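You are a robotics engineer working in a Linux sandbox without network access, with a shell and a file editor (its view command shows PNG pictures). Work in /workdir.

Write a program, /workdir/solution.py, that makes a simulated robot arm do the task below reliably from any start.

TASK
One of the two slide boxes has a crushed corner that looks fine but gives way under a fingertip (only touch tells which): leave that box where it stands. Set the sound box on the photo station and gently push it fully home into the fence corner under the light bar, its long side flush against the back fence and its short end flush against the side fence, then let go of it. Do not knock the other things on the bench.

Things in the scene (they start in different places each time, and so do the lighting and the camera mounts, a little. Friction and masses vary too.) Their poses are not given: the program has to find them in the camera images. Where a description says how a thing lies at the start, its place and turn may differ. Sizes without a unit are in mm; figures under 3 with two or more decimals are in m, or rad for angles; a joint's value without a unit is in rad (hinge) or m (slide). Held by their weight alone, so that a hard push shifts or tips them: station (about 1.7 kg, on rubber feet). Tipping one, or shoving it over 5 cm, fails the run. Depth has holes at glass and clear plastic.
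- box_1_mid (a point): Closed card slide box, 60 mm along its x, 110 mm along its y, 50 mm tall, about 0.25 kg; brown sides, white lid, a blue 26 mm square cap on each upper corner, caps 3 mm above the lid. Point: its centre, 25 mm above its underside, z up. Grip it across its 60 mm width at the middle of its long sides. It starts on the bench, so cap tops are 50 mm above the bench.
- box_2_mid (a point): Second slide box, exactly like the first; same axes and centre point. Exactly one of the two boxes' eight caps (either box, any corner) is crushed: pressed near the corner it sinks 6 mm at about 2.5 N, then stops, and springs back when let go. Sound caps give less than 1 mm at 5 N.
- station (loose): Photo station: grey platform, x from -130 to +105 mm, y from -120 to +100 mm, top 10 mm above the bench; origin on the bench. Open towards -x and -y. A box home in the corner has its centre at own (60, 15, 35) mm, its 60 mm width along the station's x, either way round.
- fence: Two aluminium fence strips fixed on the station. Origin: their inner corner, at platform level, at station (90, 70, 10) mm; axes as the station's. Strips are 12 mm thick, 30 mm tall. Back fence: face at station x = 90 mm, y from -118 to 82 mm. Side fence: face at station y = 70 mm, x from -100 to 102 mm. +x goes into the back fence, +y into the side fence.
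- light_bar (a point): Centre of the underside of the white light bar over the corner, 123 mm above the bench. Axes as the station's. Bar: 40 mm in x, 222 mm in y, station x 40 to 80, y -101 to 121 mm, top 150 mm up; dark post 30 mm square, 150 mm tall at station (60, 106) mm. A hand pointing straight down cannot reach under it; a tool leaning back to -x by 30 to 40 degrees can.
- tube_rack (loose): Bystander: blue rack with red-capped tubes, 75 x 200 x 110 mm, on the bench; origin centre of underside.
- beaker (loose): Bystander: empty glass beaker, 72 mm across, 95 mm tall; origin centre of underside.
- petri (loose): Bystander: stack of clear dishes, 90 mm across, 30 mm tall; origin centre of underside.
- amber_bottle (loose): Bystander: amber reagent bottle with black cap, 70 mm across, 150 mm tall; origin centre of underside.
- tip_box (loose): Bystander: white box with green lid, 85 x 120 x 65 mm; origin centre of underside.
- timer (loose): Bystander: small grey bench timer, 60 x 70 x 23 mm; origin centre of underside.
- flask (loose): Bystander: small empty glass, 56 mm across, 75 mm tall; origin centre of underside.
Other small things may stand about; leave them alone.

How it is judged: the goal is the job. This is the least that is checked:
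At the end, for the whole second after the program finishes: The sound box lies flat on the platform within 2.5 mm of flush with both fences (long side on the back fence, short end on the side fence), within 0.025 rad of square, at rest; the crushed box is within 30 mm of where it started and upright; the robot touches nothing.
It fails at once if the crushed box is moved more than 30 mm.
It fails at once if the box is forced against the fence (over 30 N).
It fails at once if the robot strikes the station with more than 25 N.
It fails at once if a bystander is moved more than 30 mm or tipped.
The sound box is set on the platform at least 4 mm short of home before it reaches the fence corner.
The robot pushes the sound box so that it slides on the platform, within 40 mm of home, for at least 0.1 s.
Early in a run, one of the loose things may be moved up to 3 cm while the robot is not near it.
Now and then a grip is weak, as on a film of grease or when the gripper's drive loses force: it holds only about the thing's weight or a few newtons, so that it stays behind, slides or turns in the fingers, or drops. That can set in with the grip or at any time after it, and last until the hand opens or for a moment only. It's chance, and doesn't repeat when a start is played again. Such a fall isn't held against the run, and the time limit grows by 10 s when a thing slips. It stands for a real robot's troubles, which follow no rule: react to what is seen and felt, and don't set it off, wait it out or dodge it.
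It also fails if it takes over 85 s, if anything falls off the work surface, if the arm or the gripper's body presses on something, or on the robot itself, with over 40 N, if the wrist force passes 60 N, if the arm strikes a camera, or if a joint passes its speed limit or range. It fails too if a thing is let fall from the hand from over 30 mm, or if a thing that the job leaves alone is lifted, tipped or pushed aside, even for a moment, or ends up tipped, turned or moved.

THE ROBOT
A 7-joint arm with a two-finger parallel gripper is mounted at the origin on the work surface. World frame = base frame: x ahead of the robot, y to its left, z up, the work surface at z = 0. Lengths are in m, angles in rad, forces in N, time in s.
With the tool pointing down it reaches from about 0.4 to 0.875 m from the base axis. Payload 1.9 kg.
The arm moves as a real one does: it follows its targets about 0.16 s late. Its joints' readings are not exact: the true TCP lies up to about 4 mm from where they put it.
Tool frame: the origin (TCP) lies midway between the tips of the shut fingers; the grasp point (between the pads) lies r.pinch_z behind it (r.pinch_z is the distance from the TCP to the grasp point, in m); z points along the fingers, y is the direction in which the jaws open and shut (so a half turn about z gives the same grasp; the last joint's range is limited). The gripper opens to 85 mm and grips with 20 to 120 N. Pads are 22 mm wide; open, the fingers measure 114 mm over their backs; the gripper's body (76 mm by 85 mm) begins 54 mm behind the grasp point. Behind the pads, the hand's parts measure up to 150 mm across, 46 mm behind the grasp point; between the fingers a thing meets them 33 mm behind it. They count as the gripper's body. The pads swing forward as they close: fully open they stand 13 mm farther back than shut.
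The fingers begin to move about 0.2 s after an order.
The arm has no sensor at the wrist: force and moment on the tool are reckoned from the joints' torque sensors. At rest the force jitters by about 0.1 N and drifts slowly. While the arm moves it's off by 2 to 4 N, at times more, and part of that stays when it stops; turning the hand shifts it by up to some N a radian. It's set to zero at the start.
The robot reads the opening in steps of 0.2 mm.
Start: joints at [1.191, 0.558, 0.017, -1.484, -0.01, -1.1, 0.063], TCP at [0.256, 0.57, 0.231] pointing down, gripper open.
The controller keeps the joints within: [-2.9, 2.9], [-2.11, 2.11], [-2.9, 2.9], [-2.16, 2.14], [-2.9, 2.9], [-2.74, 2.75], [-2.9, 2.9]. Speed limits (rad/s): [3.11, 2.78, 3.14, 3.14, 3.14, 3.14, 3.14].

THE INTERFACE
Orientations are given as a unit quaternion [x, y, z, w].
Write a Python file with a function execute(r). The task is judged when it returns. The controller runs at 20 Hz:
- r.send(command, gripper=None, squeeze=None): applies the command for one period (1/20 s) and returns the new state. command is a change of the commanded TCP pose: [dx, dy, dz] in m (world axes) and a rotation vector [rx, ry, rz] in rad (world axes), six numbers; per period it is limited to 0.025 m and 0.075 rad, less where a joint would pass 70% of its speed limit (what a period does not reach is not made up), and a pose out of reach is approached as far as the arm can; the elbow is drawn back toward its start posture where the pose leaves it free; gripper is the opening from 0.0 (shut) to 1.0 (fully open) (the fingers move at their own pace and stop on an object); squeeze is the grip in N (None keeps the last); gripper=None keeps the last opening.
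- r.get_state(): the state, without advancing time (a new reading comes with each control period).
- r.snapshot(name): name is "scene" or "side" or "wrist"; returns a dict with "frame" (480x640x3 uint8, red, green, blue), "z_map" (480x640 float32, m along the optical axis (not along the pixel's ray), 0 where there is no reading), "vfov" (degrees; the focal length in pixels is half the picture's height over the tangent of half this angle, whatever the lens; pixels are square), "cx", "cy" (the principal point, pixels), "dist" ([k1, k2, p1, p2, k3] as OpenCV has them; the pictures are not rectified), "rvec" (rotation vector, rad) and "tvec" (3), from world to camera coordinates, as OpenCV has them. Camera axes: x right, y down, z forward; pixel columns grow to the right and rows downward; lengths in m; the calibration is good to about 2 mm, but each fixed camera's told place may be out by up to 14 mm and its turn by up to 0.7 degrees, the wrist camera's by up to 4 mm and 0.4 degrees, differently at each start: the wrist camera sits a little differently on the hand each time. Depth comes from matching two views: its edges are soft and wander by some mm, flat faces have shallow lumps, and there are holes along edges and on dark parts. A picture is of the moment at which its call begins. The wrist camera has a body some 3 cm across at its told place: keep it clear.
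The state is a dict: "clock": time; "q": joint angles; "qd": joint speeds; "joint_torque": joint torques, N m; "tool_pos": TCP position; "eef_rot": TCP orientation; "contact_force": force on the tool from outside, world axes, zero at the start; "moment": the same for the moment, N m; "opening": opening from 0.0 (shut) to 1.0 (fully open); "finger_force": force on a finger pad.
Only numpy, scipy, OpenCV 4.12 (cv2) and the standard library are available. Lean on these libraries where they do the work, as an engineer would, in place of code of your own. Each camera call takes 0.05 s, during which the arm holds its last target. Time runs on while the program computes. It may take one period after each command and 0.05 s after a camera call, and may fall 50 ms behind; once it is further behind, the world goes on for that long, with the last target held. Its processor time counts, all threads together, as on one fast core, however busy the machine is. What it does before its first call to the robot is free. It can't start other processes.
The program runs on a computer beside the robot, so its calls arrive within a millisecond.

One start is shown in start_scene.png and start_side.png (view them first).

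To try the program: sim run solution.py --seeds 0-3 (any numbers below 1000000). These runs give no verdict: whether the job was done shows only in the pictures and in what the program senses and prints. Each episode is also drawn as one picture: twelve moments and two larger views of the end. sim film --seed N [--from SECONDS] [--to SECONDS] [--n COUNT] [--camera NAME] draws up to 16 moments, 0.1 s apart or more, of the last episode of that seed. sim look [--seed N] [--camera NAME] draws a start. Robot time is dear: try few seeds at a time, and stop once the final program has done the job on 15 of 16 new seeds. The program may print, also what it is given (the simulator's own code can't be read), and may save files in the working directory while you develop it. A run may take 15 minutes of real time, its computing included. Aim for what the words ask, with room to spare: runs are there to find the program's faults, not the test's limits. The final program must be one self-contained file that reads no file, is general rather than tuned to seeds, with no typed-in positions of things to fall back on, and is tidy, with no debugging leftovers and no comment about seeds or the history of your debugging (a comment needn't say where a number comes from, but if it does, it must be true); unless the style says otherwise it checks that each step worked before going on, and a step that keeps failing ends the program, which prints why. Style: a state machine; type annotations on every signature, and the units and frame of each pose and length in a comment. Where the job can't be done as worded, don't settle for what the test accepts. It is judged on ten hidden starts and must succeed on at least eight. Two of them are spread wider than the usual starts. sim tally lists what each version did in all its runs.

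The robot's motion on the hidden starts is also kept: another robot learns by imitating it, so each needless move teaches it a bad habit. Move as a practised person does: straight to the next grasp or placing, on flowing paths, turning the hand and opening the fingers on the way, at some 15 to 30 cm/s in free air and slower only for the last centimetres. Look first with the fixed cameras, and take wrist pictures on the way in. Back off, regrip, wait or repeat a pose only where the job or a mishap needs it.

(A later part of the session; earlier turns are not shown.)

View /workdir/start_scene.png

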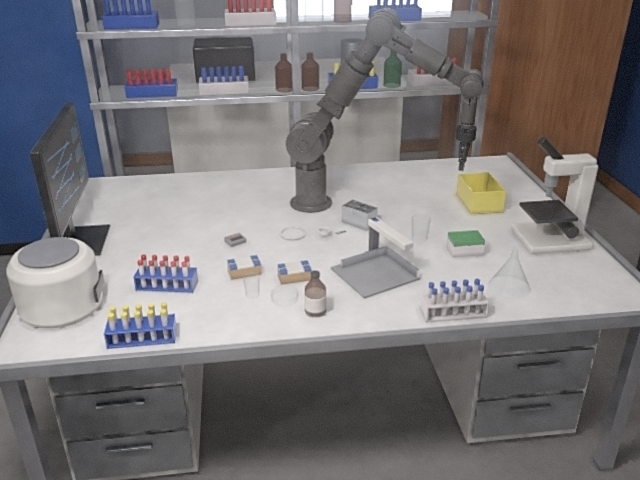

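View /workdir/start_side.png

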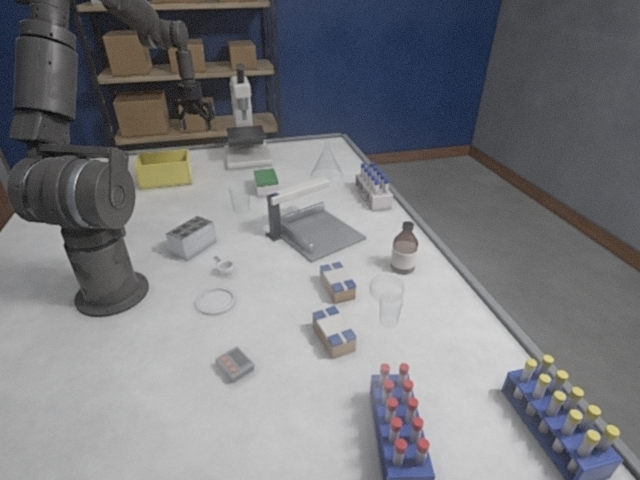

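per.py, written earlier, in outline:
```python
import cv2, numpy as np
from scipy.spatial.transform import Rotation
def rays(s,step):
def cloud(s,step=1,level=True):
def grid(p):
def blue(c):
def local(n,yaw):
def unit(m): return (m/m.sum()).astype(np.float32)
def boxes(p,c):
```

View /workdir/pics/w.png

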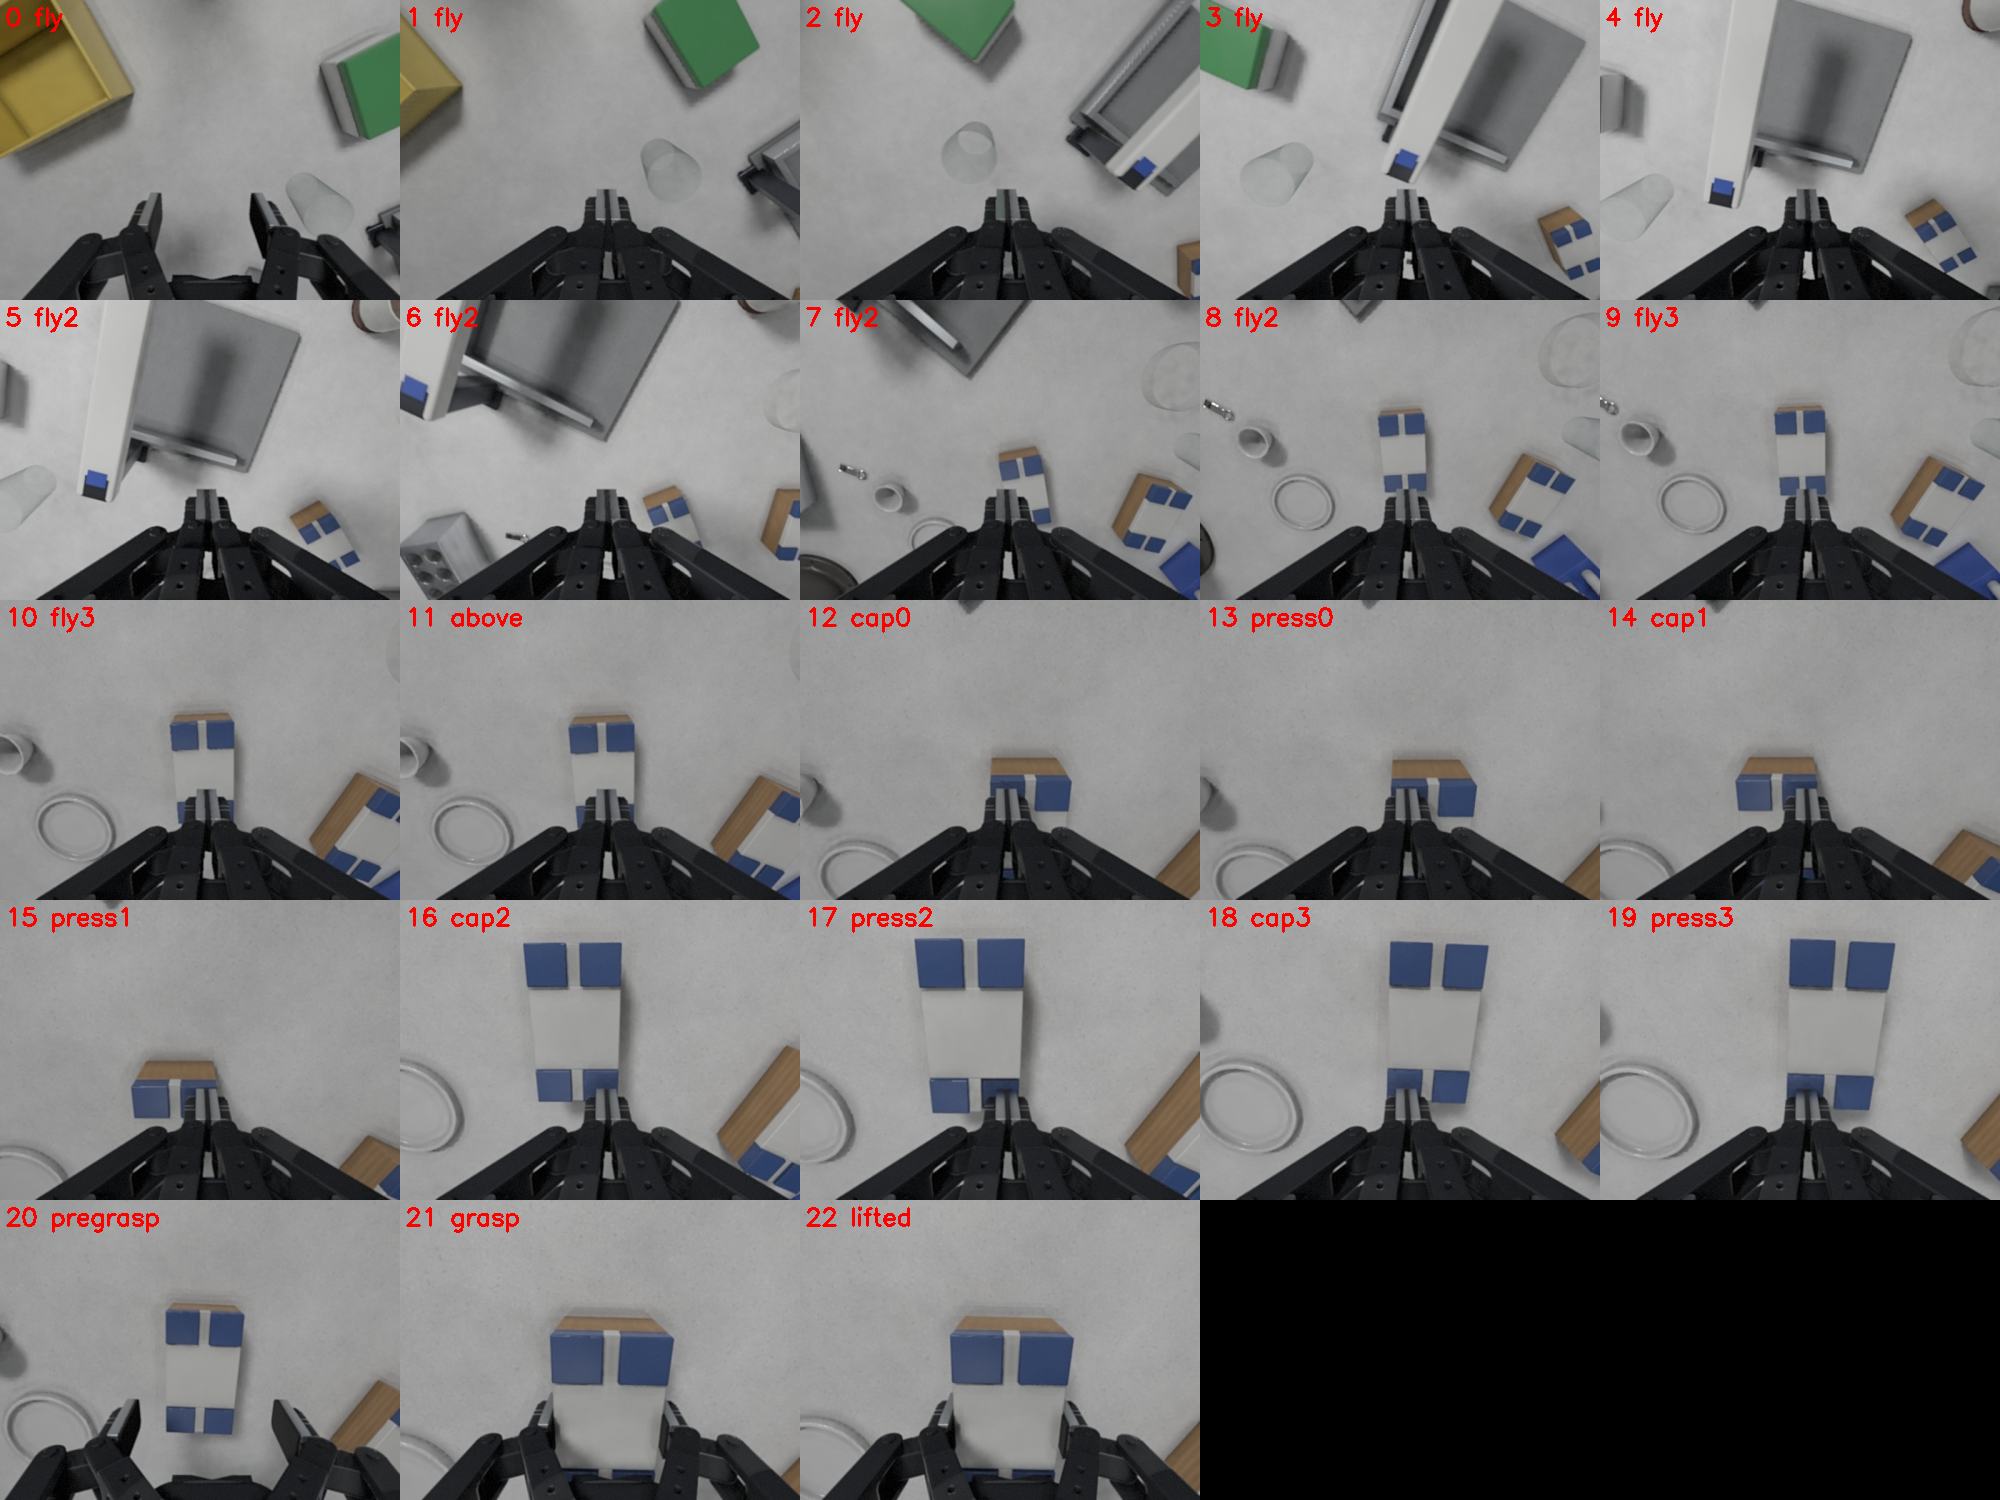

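```bash
cd /workdir; cat > t3.py <<'E'
from per import *
import pickle,time
from scipy.optimize import least_squares
np.set_printoptions(precision=4,suppress=True,linewidth=200)
log,snaps,s=pickle.load(open('data/ex.pkl','rb'))
print('ff idle',max(l[2]['finger_force'] for l in log if l[0][:2] in('fl','to')))
print([round(l[2]['finger_force'],3) for l in log if l[0]=='p2'])
PARTS=np.array([[-130,105,-120,100,-50,10],[90,102,-118,82,0,40],[-100,102,70,82,0,40],[40,80,-101,121,123,150],[45,75,91,121,0,150]])/1e3
def loc(p,q):
    c,s=np.cos(q[2]),np.sin(q[2]);d=p[:,:2]-q[:2];return np.c_[c*d[:,0]+s*d[:,1],-s*d[:,0]+c*d[:,1],p[:,2]]
def sdf(l):
    d=np.abs(l[:,None]-(PARTS[:,::2]+PARTS[:,1::2])/2)-(PARTS[:,1::2]-PARTS[:,::2])/2
    return (np.linalg.norm(np.maximum(d,0),axis=2)+np.minimum(d.max(2),0)).min(1)
def fit(p,q):
    for g in(.02,.008):
        m=p[(p[:,2]>.016)];m=m[sdf(loc(m,q))<g];m=m[::max(1,len(m)//2000)]
        q=least_squares(lambda q:sdf(loc(m,q)),q,loss='soft_l1',f_scale=.001,x_scale=[1,1,10]).x
    return q
p,c=cloud(s);S=station(p)[:3];print(S,fit(p,S));rows=[]
for i in(2,3,4,5,6):
    p,c=cloud(snaps[i][2],2,False);print(np.median(p[p[:,2]<.005,2]));q=fit(p,S);print(i,q);l=loc(p,q)
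    im=np.zeros((400,1800,3),np.uint8)
    for k,(ax,m) in enumerate(((0,abs(l[:,1])<.05),(1,(l[:,0]>-.09)&(l[:,0]<0)))):
        f=lambda a,z:(int(k*700+380+a*2400),int(385-z*2400))
        for P in PARTS: cv2.rectangle(im,f(P[2*ax],max(P[4],0)),f(P[2*ax+1],P[5]),(0,0,200))
        for x in l[m&(abs(l[:,ax])<.14)]: cv2.circle(im,f(x[ax],x[2]),0,(255,255,255))
    for j in np.argsort(l[:,2]):
        if abs(l[j,:2]).max()<.14: cv2.circle(im,(int(1600+l[j,0]*1400),int(200-l[j,1]*1400)),1,c[j,::-1].tolist(),-1)
    rows.append(im)
cv2.imwrite('pics/x.png',np.vstack(rows[:3]+rows[4:]))
E
python3 t3.py
```

View /workdir/pics/x.png

```text
ff idle 0.0
[0.0, 0.0, 0.0, 0.0, 0.0, 0.0, 0.0, 0.0, 0.0, 0.0, 0.0, 0.0, 0.0, 0.0, 0.0, 0.0, 0.0, 0.0, 0.0, 0.0, 0.0, 0.0, 0.0, 0.0, 0.0, 0.0, 0.283, 0.341, 0.397, 0.452, 0.507, 0.564, 0.621, 0.69, 0.766, 0.831, 0.89, 0.95, 1.011, 1.072, 1.133, 3.943]
[0.618  0.166  1.7017] [0.617  0.1706 1.6389]
-0.0019112291
2 [0.6141 0.1834 1.632 ]
-0.0020188931
3 [0.6137 0.1839 1.635 ]
-0.0019748085
4 [0.6136 0.1865 1.6362]
-0.0019131387
5 [0.6139 0.1856 1.6349]
-0.0016713245
6 [0.6146 0.1846 1.6354]
```

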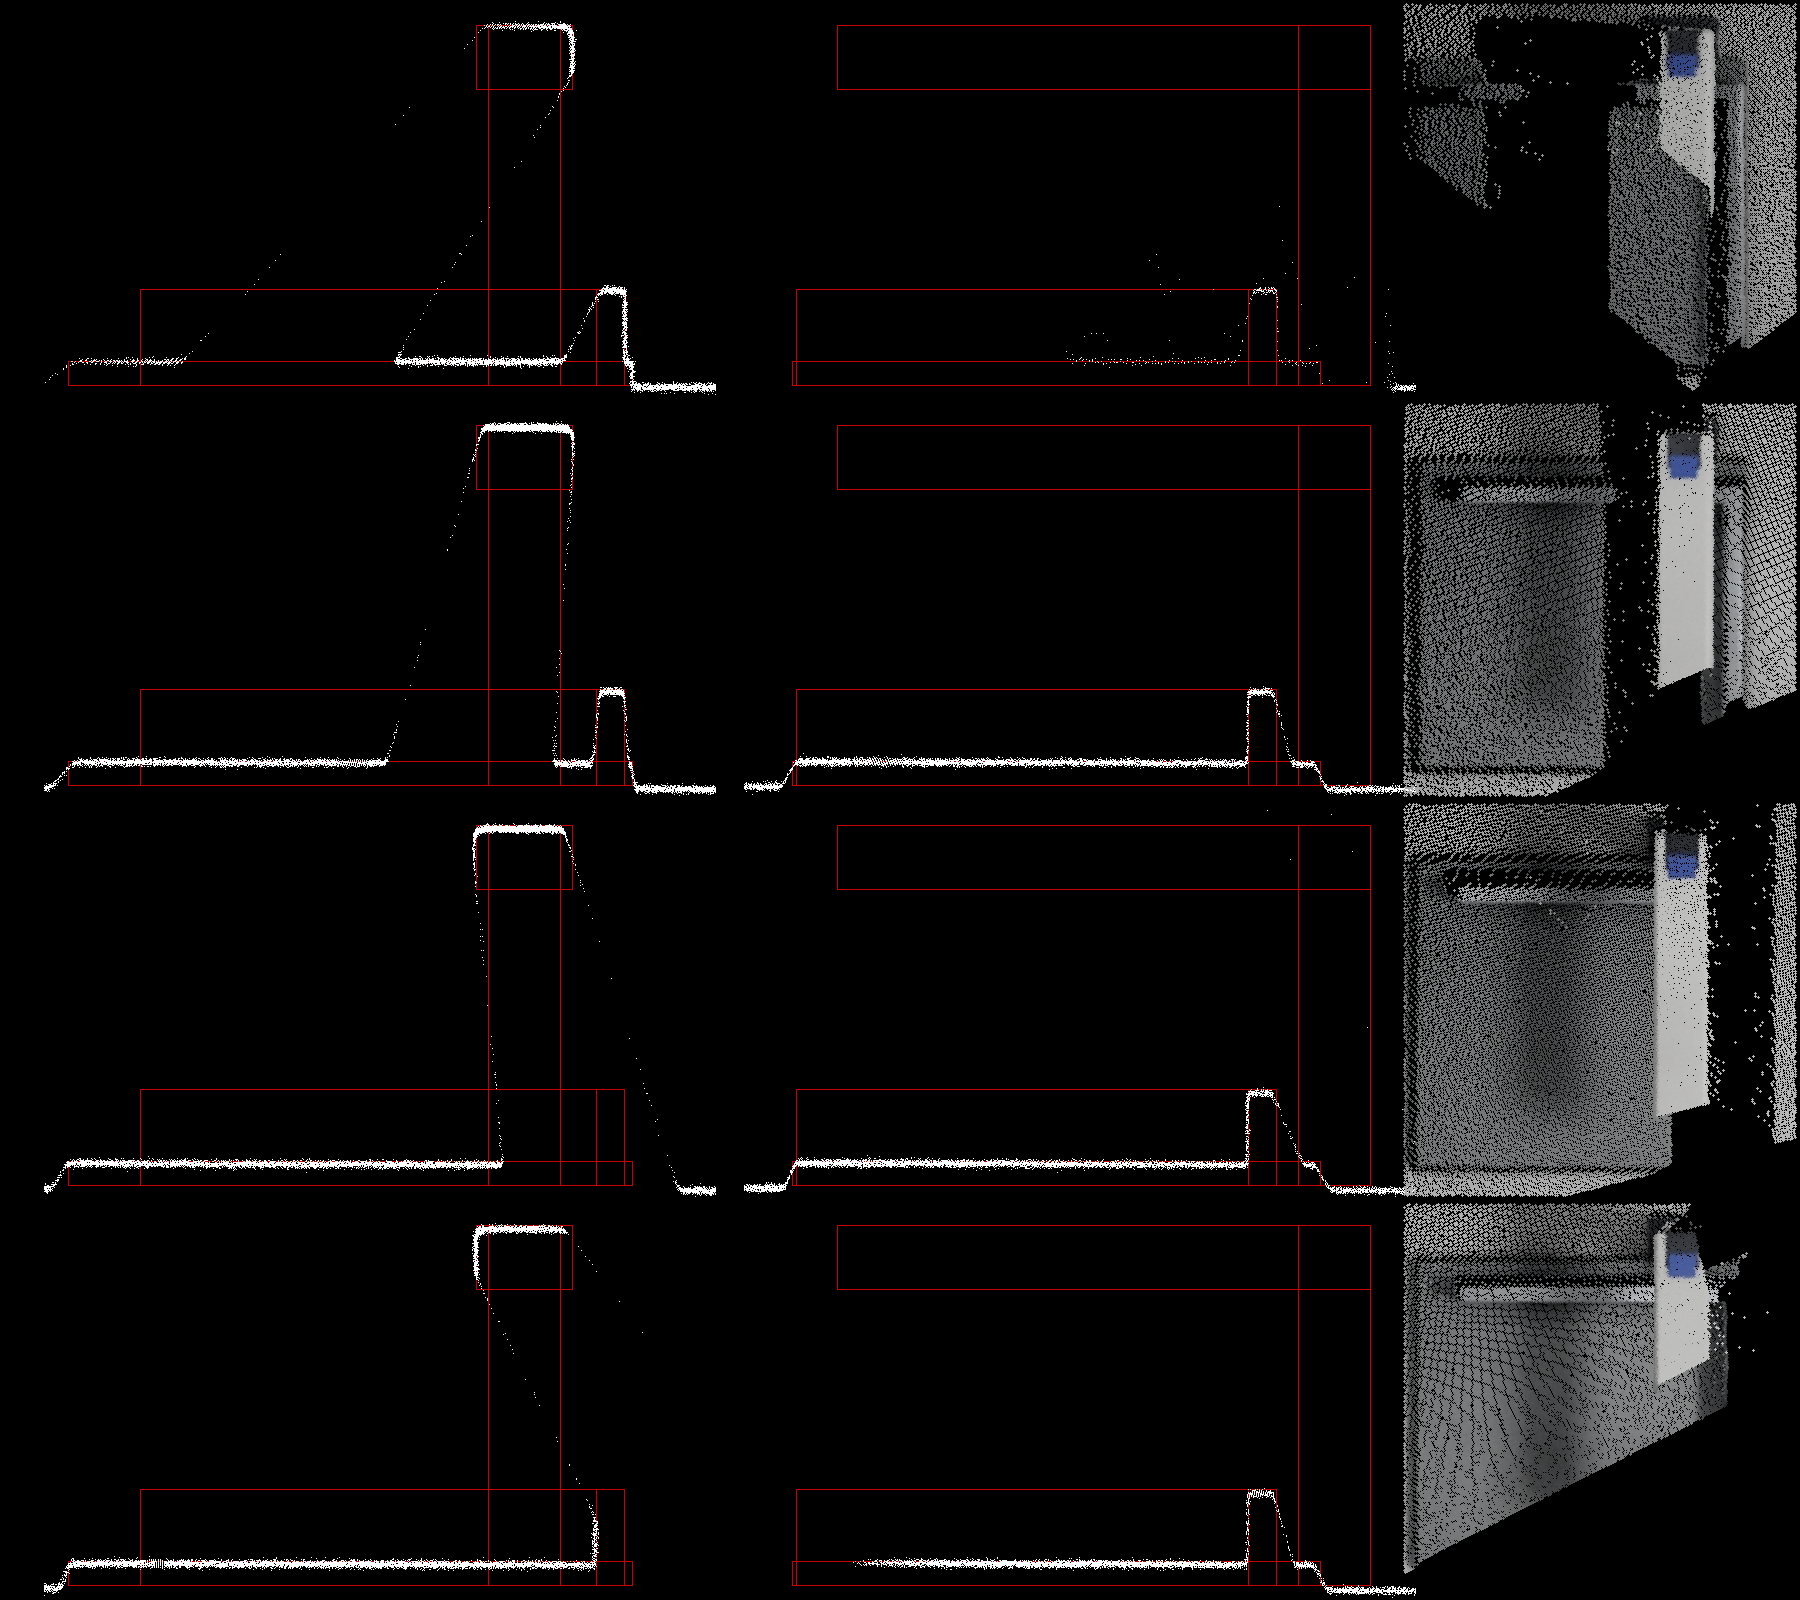

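```bash
cd /workdir; cat > fk.py <<'E'
import pickle,numpy as np
from scipy.spatial.transform import Rotation as Ro
from scipy.optimize import least_squares
np.set_printoptions(precision=4,suppress=True,linewidth=200)
log,_,_=pickle.load(open('data/ex.pkl','rb'))
Q=np.array([l[2]['q'] for l in log]);P=np.array([l[2]['tool_pos'] for l in log]);E=Ro.from_quat([l[2]['eef_rot'] for l in log])
def rots(q,sg):
    R=Ro.identity();o=[]
    for i,a in enumerate('zyzyzyz'): R=R*Ro.from_euler(a,sg[i]*q[...,i]);o.append(R)
    return o
sg=[1,1,1,-1,1,-1,1];R=rots(Q,sg);d=(R[6].inv()*E);print(d.mean().as_rotvec(),(d*d.mean().inv()).magnitude().max())
def A(R): return np.stack([R[0].apply([0,0,1]),R[1].apply([0,0,1]),R[2].apply([1,0,0]),R[3].apply([0,0,1]),R[3].apply([1,0,0]),R[5].apply([0,0,1])],-1)
w,*_=np.linalg.lstsq(A(R).reshape(-1,6),P.ravel(),rcond=None);print(w,abs(A(R)@w-P).max());print(Q.min(0),Q.max(0))
for z in(.014,.05,.1,.15,.22):
    f=lambda x:A(rots(np.array([0,x[0],0,-2.16,0,-(np.pi-2.16-x[0]),0]),sg))@w
    x=least_squares(lambda x:f(x)[2]-z,[.4]).x;print(z,f(x),x,-(np.pi-2.16-x[0]))
E
python3 fk.py
```

```text
[-0.     -0.      3.1416] 6.814546956858402e-16
[-0.4686  0.2457  0.1535  0.3577 -0.0408 -0.7012] 0.051617447954740214
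[-0.2465  0.3903 -0.1983 -2.0838 -0.0102 -1.0996 -1.3659] [ 1.1912  0.7044  0.0174 -1.4848  0.1399 -0.4328  0.0626]
0.014 [0.4278 0.     0.014 ] [0.6416] -0.34001424742039976
0.05 [0.4443 0.     0.05  ] [0.5591] -0.42252903105434847
0.1 [0.4617 0.     0.1   ] [0.4488] -0.5327889657186942
0.15 [0.4732 0.     0.15  ] [0.3419] -0.6396472146450898
0.22 [0.4802 0.     0.22  ] [0.1954] -0.7862236169254186
```

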